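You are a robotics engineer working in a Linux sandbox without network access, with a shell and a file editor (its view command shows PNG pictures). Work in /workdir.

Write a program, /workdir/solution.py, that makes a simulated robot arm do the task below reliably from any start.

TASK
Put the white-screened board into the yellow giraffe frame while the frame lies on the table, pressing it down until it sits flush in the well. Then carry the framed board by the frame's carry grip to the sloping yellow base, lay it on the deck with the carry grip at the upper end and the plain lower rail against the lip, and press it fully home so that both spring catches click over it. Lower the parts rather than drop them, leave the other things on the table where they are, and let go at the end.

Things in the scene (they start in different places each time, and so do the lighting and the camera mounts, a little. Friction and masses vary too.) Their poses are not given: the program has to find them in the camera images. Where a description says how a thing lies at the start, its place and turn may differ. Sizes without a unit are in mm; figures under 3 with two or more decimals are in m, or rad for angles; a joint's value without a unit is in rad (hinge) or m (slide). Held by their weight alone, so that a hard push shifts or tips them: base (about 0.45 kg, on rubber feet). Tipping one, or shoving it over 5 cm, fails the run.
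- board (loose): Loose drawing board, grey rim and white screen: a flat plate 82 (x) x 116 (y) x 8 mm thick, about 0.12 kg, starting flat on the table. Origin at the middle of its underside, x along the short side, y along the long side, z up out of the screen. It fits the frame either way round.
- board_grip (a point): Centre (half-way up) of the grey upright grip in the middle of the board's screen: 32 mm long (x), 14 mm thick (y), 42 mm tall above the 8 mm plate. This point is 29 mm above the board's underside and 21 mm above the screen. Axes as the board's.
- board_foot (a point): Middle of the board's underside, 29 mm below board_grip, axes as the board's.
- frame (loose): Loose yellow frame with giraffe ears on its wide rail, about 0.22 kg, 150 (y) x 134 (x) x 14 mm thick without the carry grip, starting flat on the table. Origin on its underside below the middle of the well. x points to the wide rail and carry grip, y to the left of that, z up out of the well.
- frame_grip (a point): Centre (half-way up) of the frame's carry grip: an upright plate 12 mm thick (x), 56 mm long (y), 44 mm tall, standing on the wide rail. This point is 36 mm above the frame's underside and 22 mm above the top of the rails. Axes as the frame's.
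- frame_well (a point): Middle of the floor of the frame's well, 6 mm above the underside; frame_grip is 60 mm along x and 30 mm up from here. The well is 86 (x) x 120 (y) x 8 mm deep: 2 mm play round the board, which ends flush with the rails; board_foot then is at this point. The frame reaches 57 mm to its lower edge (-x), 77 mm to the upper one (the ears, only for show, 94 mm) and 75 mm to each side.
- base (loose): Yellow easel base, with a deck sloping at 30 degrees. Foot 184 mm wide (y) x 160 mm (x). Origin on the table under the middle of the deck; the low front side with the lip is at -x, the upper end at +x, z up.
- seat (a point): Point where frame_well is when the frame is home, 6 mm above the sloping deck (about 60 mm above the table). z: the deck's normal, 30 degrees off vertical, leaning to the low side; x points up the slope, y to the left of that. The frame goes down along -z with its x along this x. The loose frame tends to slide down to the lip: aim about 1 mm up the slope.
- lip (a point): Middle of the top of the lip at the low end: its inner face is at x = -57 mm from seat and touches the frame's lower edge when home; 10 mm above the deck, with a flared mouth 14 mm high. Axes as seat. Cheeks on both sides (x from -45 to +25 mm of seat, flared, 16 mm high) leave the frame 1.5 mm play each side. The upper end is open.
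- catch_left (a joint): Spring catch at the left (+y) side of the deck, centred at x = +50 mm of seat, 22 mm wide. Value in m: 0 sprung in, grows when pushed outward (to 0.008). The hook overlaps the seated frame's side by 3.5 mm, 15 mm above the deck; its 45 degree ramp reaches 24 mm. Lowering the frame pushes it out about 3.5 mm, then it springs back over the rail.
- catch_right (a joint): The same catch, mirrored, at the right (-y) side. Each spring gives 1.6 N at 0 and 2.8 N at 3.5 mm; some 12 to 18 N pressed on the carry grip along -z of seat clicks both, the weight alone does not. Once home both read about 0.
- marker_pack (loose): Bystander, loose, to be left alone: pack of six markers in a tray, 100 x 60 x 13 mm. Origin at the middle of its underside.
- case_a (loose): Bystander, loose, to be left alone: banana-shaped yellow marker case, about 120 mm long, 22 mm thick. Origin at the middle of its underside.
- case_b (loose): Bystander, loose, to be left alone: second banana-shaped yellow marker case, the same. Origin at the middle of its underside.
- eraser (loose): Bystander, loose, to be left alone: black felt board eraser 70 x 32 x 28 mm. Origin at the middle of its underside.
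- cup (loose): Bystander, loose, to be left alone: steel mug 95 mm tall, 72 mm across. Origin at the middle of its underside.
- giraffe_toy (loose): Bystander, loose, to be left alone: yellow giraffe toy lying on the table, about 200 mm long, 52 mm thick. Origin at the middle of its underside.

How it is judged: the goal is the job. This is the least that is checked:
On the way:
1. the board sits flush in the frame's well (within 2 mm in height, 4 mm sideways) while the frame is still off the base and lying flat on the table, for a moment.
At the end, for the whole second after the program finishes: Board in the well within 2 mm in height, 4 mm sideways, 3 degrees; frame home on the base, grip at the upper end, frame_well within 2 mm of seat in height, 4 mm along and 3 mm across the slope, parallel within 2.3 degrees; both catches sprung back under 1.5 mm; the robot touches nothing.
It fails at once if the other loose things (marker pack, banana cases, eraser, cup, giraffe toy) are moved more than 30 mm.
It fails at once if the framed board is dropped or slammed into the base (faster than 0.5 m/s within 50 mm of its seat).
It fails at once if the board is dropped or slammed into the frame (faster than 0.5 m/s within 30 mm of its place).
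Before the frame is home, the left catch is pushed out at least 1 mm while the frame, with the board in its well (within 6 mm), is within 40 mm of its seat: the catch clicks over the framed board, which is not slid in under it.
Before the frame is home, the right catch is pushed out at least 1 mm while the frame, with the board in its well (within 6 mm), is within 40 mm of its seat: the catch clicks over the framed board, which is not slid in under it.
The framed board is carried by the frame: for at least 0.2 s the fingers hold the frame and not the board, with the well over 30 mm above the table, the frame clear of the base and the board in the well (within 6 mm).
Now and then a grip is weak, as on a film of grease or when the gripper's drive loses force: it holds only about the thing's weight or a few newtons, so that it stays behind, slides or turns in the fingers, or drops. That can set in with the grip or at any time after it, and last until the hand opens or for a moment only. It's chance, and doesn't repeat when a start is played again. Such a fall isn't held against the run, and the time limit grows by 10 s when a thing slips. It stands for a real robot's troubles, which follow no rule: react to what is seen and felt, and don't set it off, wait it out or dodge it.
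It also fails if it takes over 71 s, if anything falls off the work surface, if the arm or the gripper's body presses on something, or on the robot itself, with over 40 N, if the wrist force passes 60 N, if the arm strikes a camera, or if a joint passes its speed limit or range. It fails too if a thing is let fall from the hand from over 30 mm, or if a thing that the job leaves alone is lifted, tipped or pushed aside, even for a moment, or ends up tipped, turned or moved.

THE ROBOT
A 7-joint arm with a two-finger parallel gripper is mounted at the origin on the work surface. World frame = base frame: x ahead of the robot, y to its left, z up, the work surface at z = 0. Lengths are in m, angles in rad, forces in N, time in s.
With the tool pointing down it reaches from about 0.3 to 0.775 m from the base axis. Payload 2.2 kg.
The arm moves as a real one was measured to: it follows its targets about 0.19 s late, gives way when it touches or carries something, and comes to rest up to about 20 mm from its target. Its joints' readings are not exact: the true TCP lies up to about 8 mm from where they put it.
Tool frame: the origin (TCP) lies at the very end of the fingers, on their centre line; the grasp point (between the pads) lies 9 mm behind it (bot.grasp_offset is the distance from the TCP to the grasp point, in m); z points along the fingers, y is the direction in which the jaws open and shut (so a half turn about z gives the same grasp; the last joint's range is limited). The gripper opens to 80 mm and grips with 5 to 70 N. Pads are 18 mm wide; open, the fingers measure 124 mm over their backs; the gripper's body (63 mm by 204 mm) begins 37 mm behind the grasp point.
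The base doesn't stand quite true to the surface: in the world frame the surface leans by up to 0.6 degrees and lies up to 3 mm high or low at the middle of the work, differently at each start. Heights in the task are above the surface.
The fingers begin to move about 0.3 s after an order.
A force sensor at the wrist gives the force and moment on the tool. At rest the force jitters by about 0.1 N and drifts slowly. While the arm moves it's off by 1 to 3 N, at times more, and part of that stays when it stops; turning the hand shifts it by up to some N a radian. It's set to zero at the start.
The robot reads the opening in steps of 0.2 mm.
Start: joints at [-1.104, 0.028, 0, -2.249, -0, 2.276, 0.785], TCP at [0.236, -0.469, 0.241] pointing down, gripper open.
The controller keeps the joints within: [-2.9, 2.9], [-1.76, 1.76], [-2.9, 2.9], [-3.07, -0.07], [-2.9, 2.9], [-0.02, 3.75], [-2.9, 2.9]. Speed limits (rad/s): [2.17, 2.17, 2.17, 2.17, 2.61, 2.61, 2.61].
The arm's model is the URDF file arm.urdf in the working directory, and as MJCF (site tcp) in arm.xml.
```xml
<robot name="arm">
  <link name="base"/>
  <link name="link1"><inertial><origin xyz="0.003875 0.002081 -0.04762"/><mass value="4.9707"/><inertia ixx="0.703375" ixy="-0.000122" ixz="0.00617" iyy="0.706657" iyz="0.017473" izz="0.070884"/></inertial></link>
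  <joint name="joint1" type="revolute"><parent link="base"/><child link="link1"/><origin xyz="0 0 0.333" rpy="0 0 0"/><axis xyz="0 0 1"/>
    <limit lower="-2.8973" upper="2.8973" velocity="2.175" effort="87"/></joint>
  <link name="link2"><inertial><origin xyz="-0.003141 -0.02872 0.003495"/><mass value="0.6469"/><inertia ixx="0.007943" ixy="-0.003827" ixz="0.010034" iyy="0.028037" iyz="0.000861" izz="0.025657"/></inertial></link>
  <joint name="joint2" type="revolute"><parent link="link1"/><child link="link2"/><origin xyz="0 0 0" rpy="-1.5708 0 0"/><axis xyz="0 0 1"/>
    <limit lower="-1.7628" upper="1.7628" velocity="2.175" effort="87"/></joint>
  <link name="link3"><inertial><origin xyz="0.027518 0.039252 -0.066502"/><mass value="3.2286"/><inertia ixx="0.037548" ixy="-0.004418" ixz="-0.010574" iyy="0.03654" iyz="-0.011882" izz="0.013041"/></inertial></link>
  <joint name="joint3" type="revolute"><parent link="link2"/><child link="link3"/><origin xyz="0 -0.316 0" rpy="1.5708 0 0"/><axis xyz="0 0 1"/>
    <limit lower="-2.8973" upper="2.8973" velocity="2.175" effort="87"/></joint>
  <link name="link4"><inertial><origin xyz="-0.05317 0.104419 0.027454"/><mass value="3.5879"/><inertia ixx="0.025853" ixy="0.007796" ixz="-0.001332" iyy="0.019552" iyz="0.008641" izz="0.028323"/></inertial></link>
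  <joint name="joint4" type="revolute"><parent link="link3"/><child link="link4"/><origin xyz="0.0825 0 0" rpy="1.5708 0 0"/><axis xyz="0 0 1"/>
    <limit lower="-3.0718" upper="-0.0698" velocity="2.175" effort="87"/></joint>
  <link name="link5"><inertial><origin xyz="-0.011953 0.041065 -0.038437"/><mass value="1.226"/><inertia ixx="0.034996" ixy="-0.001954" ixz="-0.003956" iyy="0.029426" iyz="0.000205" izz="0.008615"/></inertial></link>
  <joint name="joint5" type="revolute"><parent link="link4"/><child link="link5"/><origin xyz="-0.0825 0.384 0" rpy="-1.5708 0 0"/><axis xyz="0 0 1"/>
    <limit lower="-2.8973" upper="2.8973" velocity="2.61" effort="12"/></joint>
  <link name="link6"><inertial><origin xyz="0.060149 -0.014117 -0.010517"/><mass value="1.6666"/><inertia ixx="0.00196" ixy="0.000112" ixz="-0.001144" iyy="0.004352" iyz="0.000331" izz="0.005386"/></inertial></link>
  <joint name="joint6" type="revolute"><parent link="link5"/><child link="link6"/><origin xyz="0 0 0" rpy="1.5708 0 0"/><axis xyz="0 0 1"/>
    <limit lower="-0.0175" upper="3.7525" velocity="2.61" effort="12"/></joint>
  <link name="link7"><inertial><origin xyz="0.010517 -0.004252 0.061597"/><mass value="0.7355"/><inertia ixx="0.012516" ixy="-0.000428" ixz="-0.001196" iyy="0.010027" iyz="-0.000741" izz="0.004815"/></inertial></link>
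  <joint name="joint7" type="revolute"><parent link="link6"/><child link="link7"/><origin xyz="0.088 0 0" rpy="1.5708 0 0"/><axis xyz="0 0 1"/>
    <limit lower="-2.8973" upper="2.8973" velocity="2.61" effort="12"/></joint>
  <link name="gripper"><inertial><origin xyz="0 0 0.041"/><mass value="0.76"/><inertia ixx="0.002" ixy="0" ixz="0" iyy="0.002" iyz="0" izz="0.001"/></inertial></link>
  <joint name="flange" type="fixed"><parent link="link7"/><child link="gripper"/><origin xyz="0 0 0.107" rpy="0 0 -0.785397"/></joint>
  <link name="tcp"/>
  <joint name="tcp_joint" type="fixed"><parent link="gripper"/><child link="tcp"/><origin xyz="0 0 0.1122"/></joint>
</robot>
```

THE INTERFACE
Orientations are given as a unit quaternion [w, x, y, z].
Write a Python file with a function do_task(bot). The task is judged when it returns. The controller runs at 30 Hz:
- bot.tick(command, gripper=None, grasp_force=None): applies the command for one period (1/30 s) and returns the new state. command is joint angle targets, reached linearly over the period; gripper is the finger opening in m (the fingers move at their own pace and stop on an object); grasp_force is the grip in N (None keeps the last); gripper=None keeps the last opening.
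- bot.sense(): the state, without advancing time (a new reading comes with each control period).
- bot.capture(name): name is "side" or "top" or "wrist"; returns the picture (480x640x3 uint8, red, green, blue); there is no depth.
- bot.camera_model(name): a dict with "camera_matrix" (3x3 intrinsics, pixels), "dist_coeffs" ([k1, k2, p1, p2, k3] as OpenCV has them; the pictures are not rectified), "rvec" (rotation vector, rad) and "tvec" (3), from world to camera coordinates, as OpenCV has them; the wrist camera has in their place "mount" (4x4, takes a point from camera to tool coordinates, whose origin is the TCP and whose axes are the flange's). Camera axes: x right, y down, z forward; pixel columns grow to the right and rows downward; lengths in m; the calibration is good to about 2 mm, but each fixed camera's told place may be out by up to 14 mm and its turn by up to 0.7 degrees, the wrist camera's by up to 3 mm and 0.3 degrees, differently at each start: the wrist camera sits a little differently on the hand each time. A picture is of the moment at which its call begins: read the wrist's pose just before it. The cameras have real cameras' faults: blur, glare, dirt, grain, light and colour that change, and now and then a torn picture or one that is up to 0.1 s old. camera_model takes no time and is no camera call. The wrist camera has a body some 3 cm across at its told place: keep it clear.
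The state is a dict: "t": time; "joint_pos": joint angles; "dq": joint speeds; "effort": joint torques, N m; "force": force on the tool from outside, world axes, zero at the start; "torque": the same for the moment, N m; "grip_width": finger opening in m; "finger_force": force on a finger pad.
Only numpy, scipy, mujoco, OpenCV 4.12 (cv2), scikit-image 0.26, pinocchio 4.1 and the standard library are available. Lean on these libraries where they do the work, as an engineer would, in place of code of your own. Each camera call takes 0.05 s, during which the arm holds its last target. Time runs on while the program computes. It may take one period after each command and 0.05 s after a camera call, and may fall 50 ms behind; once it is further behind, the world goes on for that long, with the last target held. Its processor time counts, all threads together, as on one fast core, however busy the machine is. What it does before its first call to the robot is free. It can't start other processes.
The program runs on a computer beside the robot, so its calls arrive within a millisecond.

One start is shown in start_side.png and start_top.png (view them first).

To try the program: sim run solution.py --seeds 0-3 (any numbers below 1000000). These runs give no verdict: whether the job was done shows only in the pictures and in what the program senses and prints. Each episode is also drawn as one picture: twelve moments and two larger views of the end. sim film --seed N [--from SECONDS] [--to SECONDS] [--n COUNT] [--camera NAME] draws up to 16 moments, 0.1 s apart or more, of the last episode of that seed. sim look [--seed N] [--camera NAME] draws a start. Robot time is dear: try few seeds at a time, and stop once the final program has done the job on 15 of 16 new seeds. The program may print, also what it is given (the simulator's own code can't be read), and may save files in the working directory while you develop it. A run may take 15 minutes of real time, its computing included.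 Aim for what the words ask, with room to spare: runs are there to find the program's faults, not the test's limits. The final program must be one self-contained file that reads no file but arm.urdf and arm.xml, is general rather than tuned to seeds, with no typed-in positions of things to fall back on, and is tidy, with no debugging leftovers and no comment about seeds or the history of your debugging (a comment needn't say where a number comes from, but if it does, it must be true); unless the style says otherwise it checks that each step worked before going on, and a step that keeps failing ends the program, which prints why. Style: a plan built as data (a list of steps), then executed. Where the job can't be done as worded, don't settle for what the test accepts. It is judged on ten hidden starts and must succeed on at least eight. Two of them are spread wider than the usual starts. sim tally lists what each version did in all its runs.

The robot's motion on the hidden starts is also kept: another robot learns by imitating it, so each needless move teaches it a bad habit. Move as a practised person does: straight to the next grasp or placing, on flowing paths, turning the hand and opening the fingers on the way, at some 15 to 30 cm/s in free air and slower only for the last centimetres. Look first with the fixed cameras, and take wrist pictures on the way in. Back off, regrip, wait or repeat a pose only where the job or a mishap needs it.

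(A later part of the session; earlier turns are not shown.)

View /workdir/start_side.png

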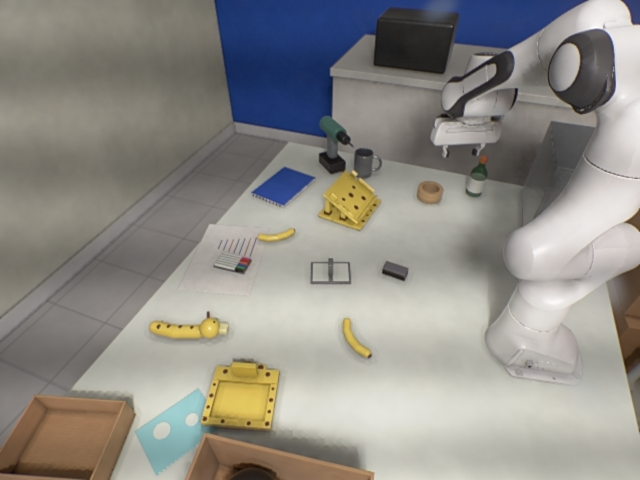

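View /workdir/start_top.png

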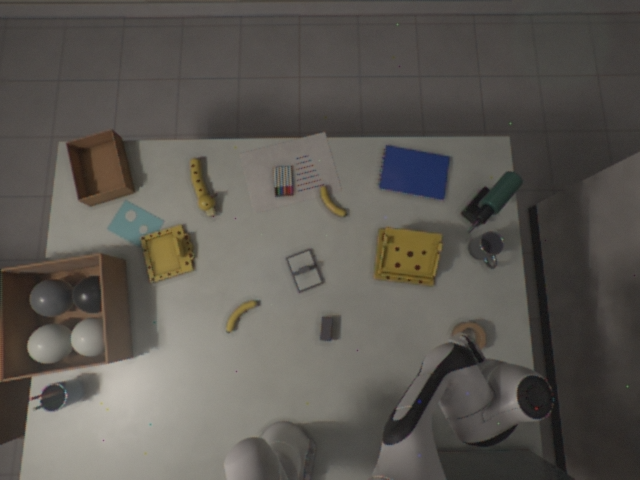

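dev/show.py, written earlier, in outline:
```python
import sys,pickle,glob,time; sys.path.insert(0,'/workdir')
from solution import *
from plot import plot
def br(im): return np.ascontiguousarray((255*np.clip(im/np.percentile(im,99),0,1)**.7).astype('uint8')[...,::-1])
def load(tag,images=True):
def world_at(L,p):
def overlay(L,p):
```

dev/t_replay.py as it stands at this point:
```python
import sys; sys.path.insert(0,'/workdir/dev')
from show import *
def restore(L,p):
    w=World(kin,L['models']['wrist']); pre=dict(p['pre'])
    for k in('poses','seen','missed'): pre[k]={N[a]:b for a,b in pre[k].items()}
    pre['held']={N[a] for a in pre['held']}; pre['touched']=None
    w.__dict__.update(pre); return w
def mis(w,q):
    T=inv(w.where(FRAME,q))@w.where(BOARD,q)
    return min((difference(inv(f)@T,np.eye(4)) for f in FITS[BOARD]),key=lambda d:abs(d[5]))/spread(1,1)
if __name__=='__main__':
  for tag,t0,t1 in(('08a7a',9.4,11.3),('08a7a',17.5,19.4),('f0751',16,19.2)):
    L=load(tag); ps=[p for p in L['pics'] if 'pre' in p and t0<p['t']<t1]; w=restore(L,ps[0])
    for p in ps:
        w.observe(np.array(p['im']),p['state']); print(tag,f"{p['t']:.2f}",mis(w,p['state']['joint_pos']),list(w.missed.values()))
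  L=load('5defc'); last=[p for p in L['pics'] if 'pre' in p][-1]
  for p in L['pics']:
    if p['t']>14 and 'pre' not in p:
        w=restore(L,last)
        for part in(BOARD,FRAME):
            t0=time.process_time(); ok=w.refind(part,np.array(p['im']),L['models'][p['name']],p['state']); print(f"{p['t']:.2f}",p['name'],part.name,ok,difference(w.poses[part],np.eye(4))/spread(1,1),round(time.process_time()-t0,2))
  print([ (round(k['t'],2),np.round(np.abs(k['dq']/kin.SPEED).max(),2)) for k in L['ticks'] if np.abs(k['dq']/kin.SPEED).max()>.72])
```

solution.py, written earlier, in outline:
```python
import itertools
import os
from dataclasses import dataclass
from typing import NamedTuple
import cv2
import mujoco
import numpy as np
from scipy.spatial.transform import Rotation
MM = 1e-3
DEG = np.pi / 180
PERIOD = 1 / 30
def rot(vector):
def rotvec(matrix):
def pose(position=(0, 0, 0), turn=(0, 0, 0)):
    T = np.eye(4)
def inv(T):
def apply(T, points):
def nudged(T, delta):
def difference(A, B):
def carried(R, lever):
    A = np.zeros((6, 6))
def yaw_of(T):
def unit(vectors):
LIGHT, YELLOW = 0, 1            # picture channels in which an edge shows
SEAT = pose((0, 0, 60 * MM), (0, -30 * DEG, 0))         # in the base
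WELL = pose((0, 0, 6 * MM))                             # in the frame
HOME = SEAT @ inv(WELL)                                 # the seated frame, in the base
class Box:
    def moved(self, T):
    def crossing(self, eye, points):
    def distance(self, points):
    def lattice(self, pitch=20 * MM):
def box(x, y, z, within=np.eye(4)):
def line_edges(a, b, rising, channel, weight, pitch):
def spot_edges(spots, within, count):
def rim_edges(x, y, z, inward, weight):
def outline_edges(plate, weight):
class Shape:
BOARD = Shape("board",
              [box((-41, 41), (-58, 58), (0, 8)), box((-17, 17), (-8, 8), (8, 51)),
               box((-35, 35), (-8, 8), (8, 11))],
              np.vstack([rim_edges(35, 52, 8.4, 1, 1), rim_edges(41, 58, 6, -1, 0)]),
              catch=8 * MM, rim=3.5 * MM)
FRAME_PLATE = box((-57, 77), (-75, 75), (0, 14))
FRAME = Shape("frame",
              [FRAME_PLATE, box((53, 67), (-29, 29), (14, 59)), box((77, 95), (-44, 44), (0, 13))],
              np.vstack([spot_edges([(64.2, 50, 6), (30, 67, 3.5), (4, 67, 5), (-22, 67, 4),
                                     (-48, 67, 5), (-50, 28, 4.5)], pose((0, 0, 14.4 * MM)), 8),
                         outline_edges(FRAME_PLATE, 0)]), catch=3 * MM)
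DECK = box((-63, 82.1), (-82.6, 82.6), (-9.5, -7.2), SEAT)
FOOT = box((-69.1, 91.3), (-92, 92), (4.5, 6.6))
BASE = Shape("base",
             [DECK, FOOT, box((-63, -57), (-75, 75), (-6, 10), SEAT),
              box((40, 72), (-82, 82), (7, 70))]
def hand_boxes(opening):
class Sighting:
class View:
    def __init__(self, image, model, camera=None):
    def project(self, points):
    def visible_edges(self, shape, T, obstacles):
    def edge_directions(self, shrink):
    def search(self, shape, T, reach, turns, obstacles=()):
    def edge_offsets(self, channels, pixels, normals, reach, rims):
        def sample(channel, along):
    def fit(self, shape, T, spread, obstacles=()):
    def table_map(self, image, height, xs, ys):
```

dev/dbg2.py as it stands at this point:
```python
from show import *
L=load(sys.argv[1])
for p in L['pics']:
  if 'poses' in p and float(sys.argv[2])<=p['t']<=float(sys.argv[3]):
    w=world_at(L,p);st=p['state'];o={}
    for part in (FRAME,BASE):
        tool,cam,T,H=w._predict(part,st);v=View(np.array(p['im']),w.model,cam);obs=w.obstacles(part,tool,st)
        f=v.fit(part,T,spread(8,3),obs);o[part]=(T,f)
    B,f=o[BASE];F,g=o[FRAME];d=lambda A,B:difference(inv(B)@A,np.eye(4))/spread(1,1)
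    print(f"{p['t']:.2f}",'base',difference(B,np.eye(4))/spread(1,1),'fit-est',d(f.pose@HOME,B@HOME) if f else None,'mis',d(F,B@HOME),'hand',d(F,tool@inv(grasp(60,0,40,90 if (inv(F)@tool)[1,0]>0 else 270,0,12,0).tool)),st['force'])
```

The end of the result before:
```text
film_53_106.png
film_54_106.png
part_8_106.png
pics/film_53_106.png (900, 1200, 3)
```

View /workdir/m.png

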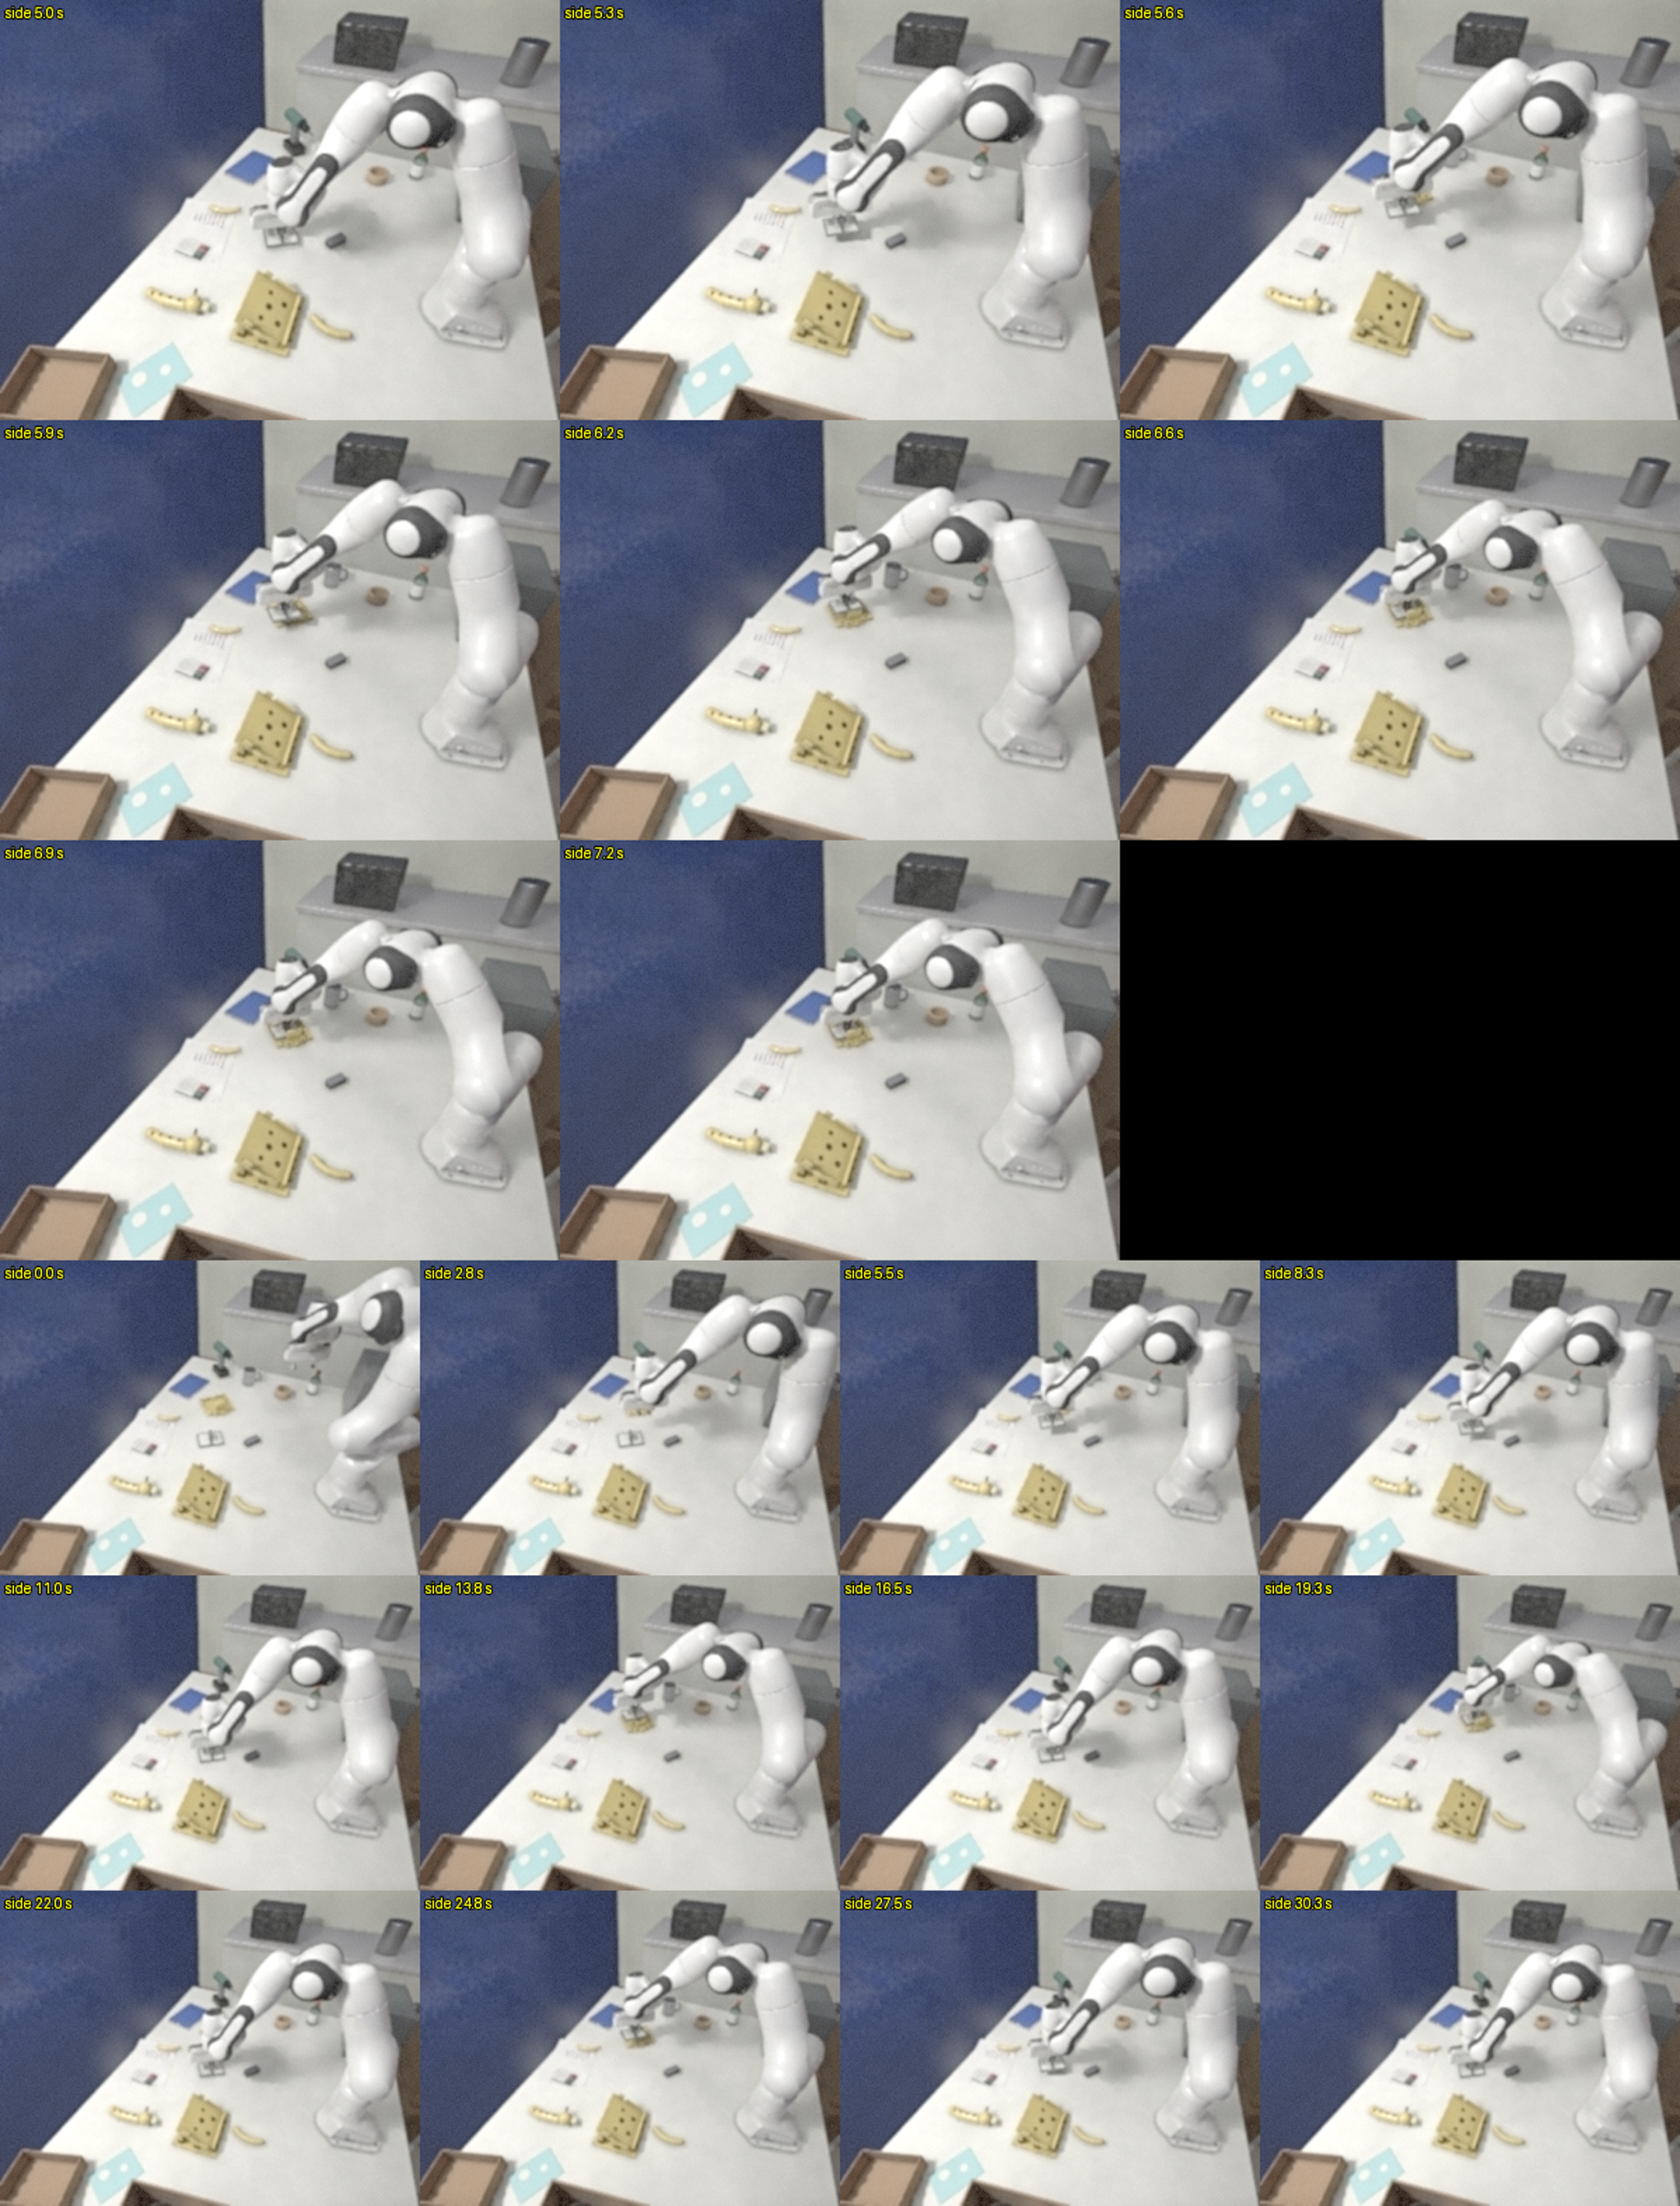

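```bash
cd /workdir && python -c "
import sys; sys.path.insert(0,'dev')
from show import *
L=load('d5510',False); print(L['models']['wrist'])"; ls data | grep run_; cat > dev/t_mc.py <<'E'
from t_replay import *
import solution as S
def replay(L,keep,seed,verbose=False,tmax=99):
    r=np.random.default_rng(seed); ps=[p for p in L['pics'] if 'pre' in p and p['t']<tmax]; w=restore(L,ps[0]); out=[]
    for i,p in enumerate(ps):
        q=p['state']['joint_pos']; held={N[k] for k in p['held']}
        if held!=w.held:
            if held:
                for part in held: w.take(part,q)
            else: w.drop(q,spread(1.5,.7))
        tc=p['pre']['touched']; w.touched=N[tc.name] if tc is not None else None
        if r.random()<keep:
            im=np.array(p['im'])
            if seed: im=np.clip(im+r.normal(0,1.5,im.shape[:2])[...,None],0,255).astype('uint8')
            w.observe(im,p['state'])
        ref=world_at(L,p); e={}
        for part in PARTS:
            a=inv(w.tool(q))@w.where(part,q); b=inv(ref.tool(q))@ref.where(part,q)
            e[part]=(np.linalg.norm(b[:3,3]),np.linalg.norm((a-b)[:3,3])*1e3)
        out.append((p['t'],e))
        if verbose: print(f"{p['t']:.2f}",[f"{d*1e3:.0f}:{x:.1f}" for d,x in e.values()],list(w.missed.values()),[w.poses[k][2,3].round(4)*1e3 for k in PARTS])
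    return out
def worst(out): return [max([e[k][1] for t,e in out if e[k][0]<(.065 if k is BOARD else .085 if k is FRAME else .15)],default=0) for k in PARTS]
if __name__=='__main__':
    from multiprocessing import Pool
    def one(a):
        tag,s=a; return tag,s,worst(replay(load(tag),.8,s))
    tags=sys.argv[2:]; n=int(sys.argv[1])
    with Pool() as P: R=P.map(one,[(t,s) for t in tags for s in range(1,n+1)])
    for t in tags:
        W=np.array([w for a,s,w in R if a==t]); print(t,'median',np.median(W,0),'max',W.max(0),'bad',[s for a,s,w in R if a==t and max(w)>5])
E
nproc; cd dev; time python t_mc.py 24 d5510
```

```text
{'camera_matrix': array([[268.51,   0.  , 319.5 ],
       [  0.  , 268.51, 239.5 ],
       [  0.  ,   0.  ,   1.  ]]), 'dist_coeffs': array([0., 0., 0., 0., 0.]), 'mount': array([[ 0.  , -0.94, -0.35,  0.08],
       [ 1.  ,  0.  ,  0.  , -0.01],
       [-0.  , -0.35,  0.94, -0.09],
       [ 0.  ,  0.  ,  0.  ,  1.  ]])}
run_0637d.pk
run_08a7a.pk
run_3f020.pk
run_5defc.pk
run_62705.pk
run_afcb0.pk
run_d5510.pk
run_e7f58.pk
run_f0751.pk
4
d5510 median [1.34 2.43 1.03] max [32.14 23.9   4.22] bad [5, 6, 7, 8, 13, 15, 19, 21]

real	0m8.816s
user	0m31.758s
sys	0m0.155s
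```

```bash
cd /workdir/dev && cat > t_mc1.py <<'E'
from t_mc import *
up=World._update
def spy(w,s,T,H,state,gate):
    blur=np.linalg.norm(H[:3,w.AGE])*.004; floor=np.diag((spread(.25,.1)+np.r_[[blur]*3,[blur*3]*3])**2)
    noise=np.linalg.inv(s.information+np.eye(6)); inn=difference(s.pose,T)+noise@s.pull
    m=inn@np.linalg.inv(H@w.cov@H.T+noise+floor)@inn; ok=up(w,s,T,H,state,gate)
    print('     ',[k.name for k in PARTS if np.any(H[:,w.SLOT[k]])][0],f'q{s.quality:.2f} n{s.count} m{m:.0f}',ok,inn/spread(1,1),'sd',np.sqrt(np.diag(noise))/spread(1,1),f'age{w.age:.3f}'); return ok
World._update=spy
replay(load(sys.argv[1]),float(sys.argv[4]) if len(sys.argv)>4 else .8,int(sys.argv[2]),True,float(sys.argv[3]))
E
python t_mc1.py d5510 0 4.3 1;  for s in 5 6 7; do echo; python t_mc1.py d5510 $s 7.4 | cut -c1-150| head -60; done
```

```text
      frame q1.00 n28 m0 True [ 4.76 -7.23  2.45 -0.94 -0.67 -0.59] sd [1.92 2.57 2.7  1.74 1.87 1.62] age0.018
0.66 ['546:0.0', '469:0.0', '744:0.0'] [0, 0, 0] [np.float64(-0.3), np.float64(-0.3), np.float64(-0.3)]
      frame q1.00 n28 m1 True [ 1.65  0.66 -2.37 -0.14  0.71 -0.14] sd [2.02 2.43 2.75 1.75 1.95 1.62] age0.027
0.91 ['545:0.0', '468:0.0', '743:0.0'] [0, 0, 0] [np.float64(-0.3), np.float64(-0.3), np.float64(-0.3)]
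      frame q0.97 n32 m3 True [ 4.17  4.45 -1.91 -0.74  0.11 -0.1 ] sd [1.9  2.   2.34 1.6  1.61 1.41] age0.062
1.16 ['528:0.0', '451:0.0', '728:0.0'] [0, 0, 0] [np.float64(-0.5), np.float64(-0.6), np.float64(-0.4)]
      frame q0.93 n37 m4 True [ 0.54  0.41 -0.54 -0.48 -0.78  0.21] sd [1.66 0.88 2.06 1.3  1.39 0.89] age0.018
      board q0.85 n35 m3 True [-0.85  4.32 -1.98 -0.67 -1.12 -0.15] sd [ 4.08 16.46 16.14  0.69  6.84  4.05] age0.019
1.41 ['483:0.0', '410:0.0', '686:0.0'] [0, 0, 0] [np.float64(-1.5), np.float64(-0.6), np.float64(-1.9)]
      board q0.81 n43 m52 False [ 0.82 -8.93  9.26  4.19  1.16 -0.98] sd [2.7  4.71 3.55 1.25 0.4  0.47] age0.018
      frame q0.92 n46 m10 True [ 8.01  9.86 -3.3  -0.21 -1.81 -0.08] sd [0.82 0.33 0.78 0.31 0.39 0.24] age0.054
1.66 ['413:0.0', '355:0.0', '622:0.0'] [1, 0, 0] [np.float64(-2.1), np.float64(-1.9), np.float64(-2.2)]
      frame q0.89 n33 m4 True [ 0.32  0.12  0.22 -0.29 -1.41  0.04] sd [1.   0.44 1.32 0.54 0.55 0.21] age0.016
      board q0.96 n51 m3 True [-1.   -4.18  4.09 -0.48  0.06  0.1 ] sd [0.78 1.59 1.39 0.54 0.26 0.33] age0.013
1.91 ['336:0.0', '306:0.0', '550:0.0'] [0, 0, 0] [np.float64(-1.7), np.float64(-3.1), np.float64(-1.5)]
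      board q0.91 n51 m73 False [ -9.61 -23.82  20.51  -0.82   1.29   0.48] sd [0.5  1.18 1.19 0.65 0.26 0.28] age0.018
      frame q0.84 n32 m4 True [ 0.44  0.39 -1.25 -0.08 -1.4   0.2 ] sd [1.01 0.26 1.54 0.66 0.6  0.22] age0.017
2.16 ['268:0.0', '271:0.0', '487:0.0'] [1, 0, 0] [np.float64(-1.8), np.float64(-3.3), np.float64(-1.6)]
      board q0.92 n57 m68 False [ -6.17 -18.96  18.75  -0.59   1.72   0.69] sd [0.2  0.62 0.78 0.47 0.26 0.21] age0.018
      board q0.92 n57 m10 True [ -6.17 -18.96  18.75  -0.59   1.72   0.69] sd [0.2  0.62 0.78 0.47 0.26 0.21] age-0.029
2.41 ['190:0.0', '252:0.0', '427:0.0'] [0, 1, 0] [np.float64(11.700000000000001), np.float64(-3.3), np.float64(-1.3)]
      board q0.94 n51 m29 True [-3.75  5.41 -9.12 -0.81 -1.28 -0.41] sd [0.14 0.53 1.04 0.56 0.7  0.26] age0.017
2.66 ['135:0.0', '250:0.0', '376:0.0'] [0, 1, 0] [np.float64(8.4), np.float64(-3.1), np.float64(-1.4)]
      board q0.95 n60 m11 True [ 3.7   7.42 -6.27  1.14  0.72  0.05] sd [0.14 0.23 0.43 0.53 0.44 0.23] age0.061
2.91 ['105:0.0', '261:0.0', '344:0.0'] [0, 1, 0] [np.float64(7.1000000000000005), np.float64(-3.2), np.float64(-1.5)]
      board q0.86 n55 m23 True [  4.56   9.02 -10.38  -0.28  -1.33  -0.42] sd [0.12 0.26 0.43 0.36 0.55 0.23] age0.108
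3.16 ['85:0.0', '265:0.0', '326:0.0'] [0, 1, 0] [np.float64(5.8999999999999995), np.float64(-3.3), np.float64(-1.5)]
      board q0.96 n49 m9 True [-0.42 -0.26 -3.46  0.75 -0.94 -0.42] sd [0.15 0.14 0.23 0.6  0.7  0.22] age0.067
3.41 ['67:0.0', '264:0.0', '317:0.0'] [0, 1, 0] [np.float64(6.2), np.float64(-3.2), np.float64(-1.5)]
      board q0.96 n47 m4 True [-0.16 -0.39  1.17  0.62 -1.31 -0.36] sd [0.13 0.16 0.23 0.47 0.71 0.21] age0.005
3.66 ['60:0.0', '264:0.0', '313:0.0'] [0, 1, 0] [np.float64(6.1000000000000005), np.float64(-3.3), np.float64(-1.5)]
      board q0.96 n45 m4 True [ 0.1  -0.14 -1.04  0.94 -1.12 -0.39] sd [0.12 0.17 0.19 0.42 0.73 0.22] age0.033
3.91 ['45:0.0', '261:0.0', '310:0.0'] [0, 1, 0] [np.float64(5.7), np.float64(-3.5), np.float64(-1.6)]
      board q0.95 n41 m4 True [ 0.37 -0.02 -0.59  0.87 -1.06 -0.4 ] sd [0.16 0.18 0.18 0.55 0.65 0.22] age0.032
4.16 ['27:0.0', '257:0.0', '308:0.0'] [0, 1, 0] [np.float64(5.0), np.float64(-3.7), np.float64(-1.9)]

0.66 ['546:7.1', '469:7.9', '744:7.3'] [0, 0, 0] [np.float64(0.0), np.float64(0.0), np.float64(0.0)]
0.91 ['545:7.1', '468:7.9', '743:7.3'] [0, 0, 0] [np.float64(0.0), np.float64(0.0), np.float64(0.0)]
      frame q1.00 n32 m1 True [ 9.72 -1.16 -0.7  -0.94 -0.11  0.02] sd [1.87 1.95 2.31 1.6  1.61 1.4 ] age0.023
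1.16 ['528:5.0', '451:5.9', '728:4.7'] [0, 0, 0] [np.float64(-0.5), np.float64(-0.5), np.float64(-0.5)]
      frame q0.97 n39 m3 True [-2.6  -4.43  0.72 -0.92 -0.75 -0.43] sd [1.66 0.88 2.09 1.31 1.42 0.89] age0.002
      board q0.93 n38 m25 True [-14.03 -30.64  23.92  -0.75  -1.36  -0.74] sd [ 3.59 15.43 15.35  1.04  7.24  4.43] age-0.006
1.41 ['483:14.6', '410:4.7', '686:13.3'] [0, 0, 0] [np.float64(2.5), np.float64(0.0), np.float64(2.8)]
      board q0.94 n50 m26 True [ -7.39 -12.68  15.57  -1.76  -0.82   0.32] sd [1.34 2.33 1.87 0.64 0.26 0.35] age-0.002
      frame q0.92 n45 m35 True [11.51 12.06 -5.89 -1.56 -1.97 -1.33] sd [1.03 0.35 0.84 0.32 0.51 0.35] age0.032
1.66 ['413:23.0', '355:3.6', '622:15.5'] [0, 0, 0] [np.float64(4.1000000000000005), np.float64(-3.9), np.float64(4.5)]
      board q0.94 n49 m41 False [-1.83 -3.45  8.88 -2.09  2.55  1.63] sd [0.86 1.69 1.52 0.71 0.27 0.35] age0.018
      frame q0.81 n30 m13 True [-0.15 -3.01  0.37 -1.04 -1.76 -1.27] sd [1.08 0.45 1.43 0.6  0.57 0.24] age0.011
1.91 ['336:22.0', '306:2.8', '550:13.7'] [1, 0, 0] [np.float64(3.5), np.float64(-4.8), np.float64(3.5)]
      board q0.93 n52 m28 True [ 3.86 16.84 -4.7  -1.86 -0.57  0.65] sd [0.5  1.16 1.16 0.59 0.27 0.29] age0.064
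2.16 ['268:16.5', '271:6.8', '487:7.9'] [0, 1, 0] [np.float64(3.4), np.float64(-4.3), np.float64(2.6)]
2.41 ['190:15.3', '252:8.1', '427:5.8'] [0, 1, 0] [np.float64(3.4), np.float64(-4.3), np.float64(2.6)]
      board q0.91 n50 m18 True [ 6.31 11.39 -0.27 -1.82 -0.64  0.35] sd [0.13 0.46 0.84 0.51 0.54 0.23] age0.054
2.66 ['135:10.5', '250:9.1', '376:5.6'] [0, 1, 0] [np.float64(3.6), np.float64(-4.5), np.float64(2.3)]
2.91 ['105:11.5', '261:7.5', '344:6.7'] [0, 1, 0] [np.float64(3.6), np.float64(-4.5), np.float64(2.3)]
3.16 ['85:15.9', '265:4.8', '326:9.2'] [1, 1, 0] [np.float64(3.6), np.float64(-4.5), np.float64(2.3)]
      board q0.96 n49 m19 True [ 9.5  12.13 -5.41 -0.08 -0.33  0.04] sd [0.14 0.15 0.26 0.56 0.73 0.22] age0.049
3.41 ['67:1.7', '264:17.5', '317:9.2'] [0, 1, 0] [np.float64(1.1), np.float64(-6.8999999999999995), np.float64(1.0)]
      board q0.98 n49 m5 True [ 0.17 -0.25  2.41 -0.35 -0.52 -0.05] sd [0.12 0.16 0.23 0.44 0.7  0.21] age-0.013
3.66 ['60:0.9', '264:17.7', '313:9.7'] [0, 1, 0] [np.float64(1.4), np.float64(-6.8), np.float64(1.0)]
3.91 ['45:1.0', '261:17.8', '310:9.6'] [0, 1, 0] [np.float64(1.4), np.float64(-6.8), np.float64(1.0)]
      board q0.95 n41 m1 True [ 0.19  0.08 -0.    0.25 -0.43 -0.2 ] sd [0.16 0.19 0.18 0.55 0.64 0.21] age0.020
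4.16 ['27:1.2', '257:18.0', '308:9.5'] [0, 1, 0] [np.float64(1.2), np.float64(-7.0), np.float64(0.9)]
      board q0.95 n42 m1 True [ 0.37  0.03  1.39 -0.21 -0.55 -0.15] sd [0.15 0.17 0.16 0.49 0.52 0.19] age0.018
4.58 ['23:1.1', '257:18.1', '308:9.4'] [0, 1, 0] [np.float64(23.900000000000002), np.float64(-7.3), np.float64(0.5)]
      board q0.96 n43 m15 True [-1.44 -1.06 -0.02 -0.23  0.07  0.16] sd [0.15 0.16 0.16 0.49 0.49 0.18] age0.018
4.83 ['23:1.1', '257:18.1', '308:9.4'] [0, 1, 0] [np.float64(23.900000000000002), np.float64(-7.3), np.float64(0.5)]
5.08 ['23:1.2', '262:17.7', '316:9.3'] [0, 1, 0] [np.float64(23.900000000000002), np.float64(-7.3), np.float64(0.5)]
      board q0.96 n43 m1 True [-0.38 -0.35  0.   -0.15  0.01  0.07] sd [0.15 0.16 0.16 0.49 0.48 0.18] age0.018
5.33 ['23:1.1', '251:17.3', '355:9.2'] [0, 1, 0] [np.float64(23.900000000000002), np.float64(-7.3), np.float64(0.5)]
5.58 ['23:1.1', '202:17.3', '419:9.4'] [0, 1, 0] [np.float64(23.900000000000002), np.float64(-7.3), np.float64(0.5)]
      board q0.96 n43 m0 True [-0.11 -0.1  -0.08 -0.05 -0.02  0.02] sd [0.15 0.16 0.16 0.51 0.46 0.18] age0.018
5.83 ['23:1.1', '150:17.3', '489:9.6'] [0, 2, 0] [np.float64(23.900000000000002), np.float64(-7.3), np.float64(0.5)]
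      board q0.96 n43 m0 True [-0.03  0.04 -0.06 -0.07  0.12  0.03] sd [0.15 0.16 0.16 0.52 0.45 0.19] age0.018
6.08 ['23:1.1', '106:24.7', '540:12.4'] [0, 3, 0] [np.float64(23.900000000000002), np.float64(-7.3), np.float64(0.5)]
      board q0.96 n43 m0 True [-0.02  0.02 -0.06  0.02 -0.03  0.02] sd [0.15 0.16 0.16 0.52 0.44 0.18] age0.018
6.33 ['23:1.1', '76:23.9', '561:12.0'] [0, 4, 0] [np.float64(24.0), np.float64(-7.3), np.float64(0.5)]
6.58 ['23:1.1', '52:23.3', '565:10.5'] [0, 4, 0] [np.float64(24.0), np.float64(-7.3), np.float64(0.5)]
      board q0.96 n43 m0 True [-0.03  0.03 -0.03 -0.03  0.04  0.01] sd [0.15 0.16 0.16 0.53 0.45 0.18] age0.018
6.83 ['23:1.1', '40:23.1', '563:9.4'] [0, 5, 0] [np.float64(24.0), np.float64(-7.3), np.float64(0.5)]
      board q0.96 n43 m0 True [-0.01  0.07 -0.05 -0.07  0.16  0.04] sd [0.15 0.16 0.16 0.53 0.44 0.18] age0.018
7.08 ['23:1.1', '34:23.2', '562:9.2'] [0, 6, 0] [np.float64(24.0), np.float64(-7.3), np.float64(0.5)]
7.33 ['23:1.1', '30:23.1', '561:9.2'] [0, 6, 0] [np.float64(24.0), np.float64(-7.3), np.float64(0.5)]

      frame q1.00 n28 m0 True [ 4.81 -7.18  2.34 -0.94 -0.62 -0.57] sd [1.93 2.62 2.72 1.76 1.87 1.65] age0.018
0.66 ['546:0.1', '469:0.1', '744:0.1'] [0, 0, 0] [np.float64(-0.3), np.float64(-0.3), np.float64(-0.3)]
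0.91 ['545:0.7', '468:1.1', '743:0.6'] [0, 0, 0] [np.float64(-0.3), np.float64(-0.3), np.float64(-0.3)]
1.16 ['528:1.0', '451:1.1', '728:1.3'] [0, 0, 0] [np.float64(-0.3), np.float64(-0.3), np.float64(-0.3)]
1.41 ['483:6.0', '410:1.6', '686:5.2'] [0, 0, 0] [np.float64(-0.3), np.float64(-0.3), np.float64(-0.3)]
      frame q0.90 n44 m13 True [10.32 11.   -3.93 -0.66 -2.21 -0.29] sd [0.8  0.32 0.74 0.32 0.42 0.25] age0.058
      board q0.81 n43 m60 False [ -7.22 -11.6   10.16   4.53   1.88  -0.65] sd [1.54 2.78 2.16 0.82 0.37 0.43] age0.058
1.66 ['413:5.8', '355:1.0', '622:3.1'] [1, 0, 0] [np.float64(-1.8), np.float64(-2.0), np.float64(-2.0)]
      frame q0.81 n30 m4 True [ 0.51  0.49  0.61 -0.58 -1.31 -0.06] sd [1.1  0.47 1.43 0.54 0.57 0.23] age0.018
      board q0.96 n51 m76 False [-14.92 -25.16  22.98  -0.58   1.09   0.49] sd [0.91 1.82 1.62 0.7  0.28 0.34] age0.018
      board q0.96 n51 m20 True [-14.92 -25.16  22.98  -0.58   1.09   0.49] sd [0.91 1.82 1.62 0.7  0.28 0.34] age0.014
1.91 ['336:32.7', '306:1.0', '550:8.4'] [0, 0, 0] [np.float64(16.5), np.float64(-2.9), np.float64(-1.3)]
2.16 ['268:32.7', '271:1.0', '487:8.7'] [0, 0, 0] [np.float64(16.5), np.float64(-2.9), np.float64(-1.3)]
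      board q0.92 n57 m50 False [ 7.19 10.85 -3.64 -1.35  3.62  1.47] sd [0.22 0.65 0.82 0.5  0.27 0.23] age0.018
2.41 ['190:21.3', '252:0.4', '427:7.2'] [1, 1, 0] [np.float64(16.5), np.float64(-2.9), np.float64(-1.3)]
      board q0.93 n50 m32 True [  8.15  22.6  -13.31  -1.4   -0.71   0.18] sd [0.13 0.5  0.97 0.54 0.67 0.25] age0.083
2.66 ['135:16.3', '250:6.6', '376:2.7'] [0, 1, 0] [np.float64(13.4), np.float64(-3.3), np.float64(-1.9)]
2.91 ['105:18.4', '261:5.5', '344:2.6'] [1, 1, 0] [np.float64(13.4), np.float64(-3.3), np.float64(-1.9)]
3.16 ['85:23.5', '265:2.5', '326:4.2'] [2, 1, 0] [np.float64(13.4), np.float64(-3.3), np.float64(-1.9)]
3.41 ['67:22.8', '264:2.5', '317:4.0'] [3, 1, 0] [np.float64(13.4), np.float64(-3.3), np.float64(-1.9)]
3.66 ['60:22.4', '264:2.6', '313:4.0'] [3, 1, 0] [np.float64(13.4), np.float64(-3.3), np.float64(-1.9)]
3.91 ['45:22.5', '261:2.6', '310:4.1'] [4, 1, 0] [np.float64(13.4), np.float64(-3.3), np.float64(-1.9)]
4.16 ['27:22.6', '257:2.9', '308:4.3'] [5, 1, 0] [np.float64(13.4), np.float64(-3.3), np.float64(-1.9)]
4.58 ['23:22.8', '257:2.8', '308:4.0'] [1, 1, 0] [np.float64(16.6), np.float64(-3.3), np.float64(-1.9)]
4.83 ['23:21.8', '257:2.7', '308:4.1'] [2, 1, 0] [np.float64(16.6), np.float64(-3.3), np.float64(-1.9)]
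5.08 ['23:21.5', '262:2.8', '316:3.9'] [2, 1, 0] [np.float64(16.6), np.float64(-3.3), np.float64(-1.9)]
5.33 ['23:21.3', '251:2.9', '355:3.7'] [3, 1, 0] [np.float64(16.6), np.float64(-3.3), np.float64(-1.9)]
5.58 ['23:21.3', '202:2.9', '419:3.7'] [4, 2, 0] [np.float64(16.6), np.float64(-3.3), np.float64(-1.9)]
5.83 ['23:21.3', '150:3.0', '489:3.8'] [5, 3, 0] [np.float64(16.6), np.float64(-3.3), np.float64(-1.9)]
6.08 ['23:21.6', '106:13.9', '540:6.4'] [5, 3, 0] [np.float64(16.6), np.float64(-3.3), np.float64(-1.9)]
6.33 ['23:21.6', '76:12.9', '561:5.8'] [6, 4, 0] [np.float64(16.6), np.float64(-3.3), np.float64(-1.9)]
6.58 ['23:21.3', '52:12.8', '565:5.8'] [7, 5, 0] [np.float64(16.6), np.float64(-3.3), np.float64(-1.9)]
      frame q0.80 n33 m12 True [ 1.39 -6.2   9.57  0.41 -0.26 -0.17] sd [0.41 0.97 3.05 1.74 1.35 0.28] age-0.003
6.83 ['23:21.3', '40:1.9', '563:5.5'] [8, 0, 0] [np.float64(16.6), np.float64(-3.6), np.float64(-2.4)]
      frame q0.98 n41 m3 True [ 0.11 -0.78  2.24 -0.18  0.13  0.03] sd [0.1  0.12 0.3  0.21 0.41 0.09] age-0.012
7.08 ['23:21.3', '34:1.0', '562:5.6'] [9, 0, 0] [np.float64(16.6), np.float64(-3.2), np.float64(-2.5)]
      frame q1.00 n43 m1 True [ 0.   -0.17  0.54  0.08  0.41  0.05] sd [0.1  0.1  0.26 0.19 0.36 0.08] age0.015
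7.33 ['23:21.3', '30:0.8', '561:5.8'] [10, 0, 0] [np.float64(16.6), np.float64(-3.1), np.float64(-2.5)]

      frame q1.00 n28 m0 True [ 4.83 -7.12  2.37 -0.87 -0.66 -0.55] sd [1.92 2.58 2.72 1.75 1.88 1.62] age0.018
0.66 ['546:0.1', '469:0.1', '744:0.1'] [0, 0, 0] [np.float64(-0.3), np.float64(-0.3), np.float64(-0.3)]
0.91 ['545:0.7', '468:1.1', '743:0.5'] [0, 0, 0] [np.float64(-0.3), np.float64(-0.3), np.float64(-0.3)]
      frame q0.97 n31 m3 True [ 5.03  5.05 -2.9  -0.58  0.18 -0.07] sd [1.91 2.01 2.33 1.6  1.6  1.42] age0.063
1.16 ['528:0.3', '451:0.5', '728:0.3'] [0, 0, 0] [np.float64(-0.5), np.float64(-0.6), np.float64(-0.5)]
1.41 ['483:5.7', '410:0.8', '686:4.2'] [0, 0, 0] [np.float64(-0.5), np.float64(-0.6), np.float64(-0.5)]
1.66 ['413:5.6', '355:1.4', '622:4.6'] [0, 0, 0] [np.float64(-0.5), np.float64(-0.6), np.float64(-0.5)]
      board q0.81 n42 m31 True [-13.21 -26.95  26.09  -0.79  -2.12  -0.51] sd [ 0.91  8.21 11.32  0.74  6.54  2.79] age-0.068
1.91 ['336:8.2', '306:3.4', '550:9.0'] [0, 1, 0] [np.float64(3.1), np.float64(-1.4), np.float64(4.1000000000000005)]
      board q0.93 n52 m24 True [ -9.48 -13.44   9.51  -1.38   2.33   0.87] sd [0.51 1.12 1.12 0.63 0.25 0.28] age-0.023
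2.16 ['268:11.3', '271:6.5', '487:12.8'] [0, 2, 0] [np.float64(5.8), np.float64(0.7), np.float64(6.2)]
      board q0.92 n56 m49 False [-5.93  5.49 -5.43 -0.5  -2.74 -0.89] sd [0.25 0.73 0.86 0.52 0.29 0.25] age0.018
2.41 ['190:7.1', '252:7.5', '427:11.8'] [1, 2, 0] [np.float64(5.8), np.float64(0.7), np.float64(6.2)]
2.66 ['135:8.5', '250:12.4', '376:15.6'] [1, 2, 0] [np.float64(5.8), np.float64(0.7), np.float64(6.2)]
      board q0.83 n52 m38 True [-1.29  6.51  0.06  4.7   0.6  -1.1 ] sd [0.19 0.29 0.58 1.08 0.63 0.35] age0.020
2.91 ['105:9.0', '261:11.7', '344:18.6'] [0, 2, 0] [np.float64(4.6), np.float64(-1.8), np.float64(7.1000000000000005)]
3.16 ['85:13.4', '265:15.9', '326:22.0'] [0, 2, 0] [np.float64(4.6), np.float64(-1.8), np.float64(7.1000000000000005)]
3.41 ['67:14.1', '264:16.9', '317:23.0'] [0, 2, 0] [np.float64(4.6), np.float64(-1.8), np.float64(7.1000000000000005)]
      board q0.98 n50 m124 False [ -5.67   8.73 -10.62   0.07  -3.32  -0.9 ] sd [0.12 0.16 0.23 0.44 0.72 0.2 ] age0.018
3.66 ['60:13.9', '264:16.5', '313:22.5'] [1, 2, 0] [np.float64(4.6), np.float64(-1.8), np.float64(7.1000000000000005)]
3.91 ['45:14.1', '261:16.4', '310:22.4'] [1, 2, 0] [np.float64(4.6), np.float64(-1.8), np.float64(7.1000000000000005)]
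4.16 ['27:14.3', '257:16.1', '308:22.1'] [2, 2, 0] [np.float64(4.6), np.float64(-1.8), np.float64(7.1000000000000005)]
4.58 ['23:14.0', '257:16.4', '308:22.6'] [1, 2, 0] [np.float64(14.3), np.float64(-1.8), np.float64(7.1000000000000005)]
4.83 ['23:14.3', '257:16.4', '308:22.6'] [2, 2, 0] [np.float64(14.3), np.float64(-1.8), np.float64(7.1000000000000005)]
5.08 ['23:14.3', '262:16.0', '316:22.1'] [2, 2, 0] [np.float64(14.3), np.float64(-1.8), np.float64(7.1000000000000005)]
5.33 ['23:14.4', '251:15.6', '355:21.9'] [2, 2, 0] [np.float64(14.3), np.float64(-1.8), np.float64(7.1000000000000005)]
5.58 ['23:14.4', '202:15.6', '419:22.8'] [3, 3, 0] [np.float64(14.3), np.float64(-1.8), np.float64(7.1000000000000005)]
5.83 ['23:14.4', '150:16.2', '489:24.3'] [4, 4, 0] [np.float64(14.3), np.float64(-1.8), np.float64(7.1000000000000005)]
6.08 ['23:14.3', '106:6.4', '540:20.1'] [5, 5, 0] [np.float64(14.3), np.float64(-1.8), np.float64(7.1000000000000005)]
6.33 ['23:14.3', '76:8.3', '561:21.9'] [6, 6, 0] [np.float64(14.3), np.float64(-1.8), np.float64(7.1000000000000005)]
6.58 ['23:14.4', '52:8.7', '565:22.8'] [7, 7, 0] [np.float64(14.3), np.float64(-1.8), np.float64(7.1000000000000005)]
6.83 ['23:14.5', '40:8.7', '563:21.5'] [8, 8, 0] [np.float64(14.3), np.float64(-1.8), np.float64(7.1000000000000005)]
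7.08 ['23:14.5', '34:8.6', '562:21.3'] [9, 9, 0] [np.float64(14.3), np.float64(-1.8), np.float64(7.1000000000000005)]
7.33 ['23:14.5', '30:8.8', '561:21.2'] [10, 10, 0] [np.float64(14.3), np.float64(-1.8), np.float64(7.1000000000000005)]
```

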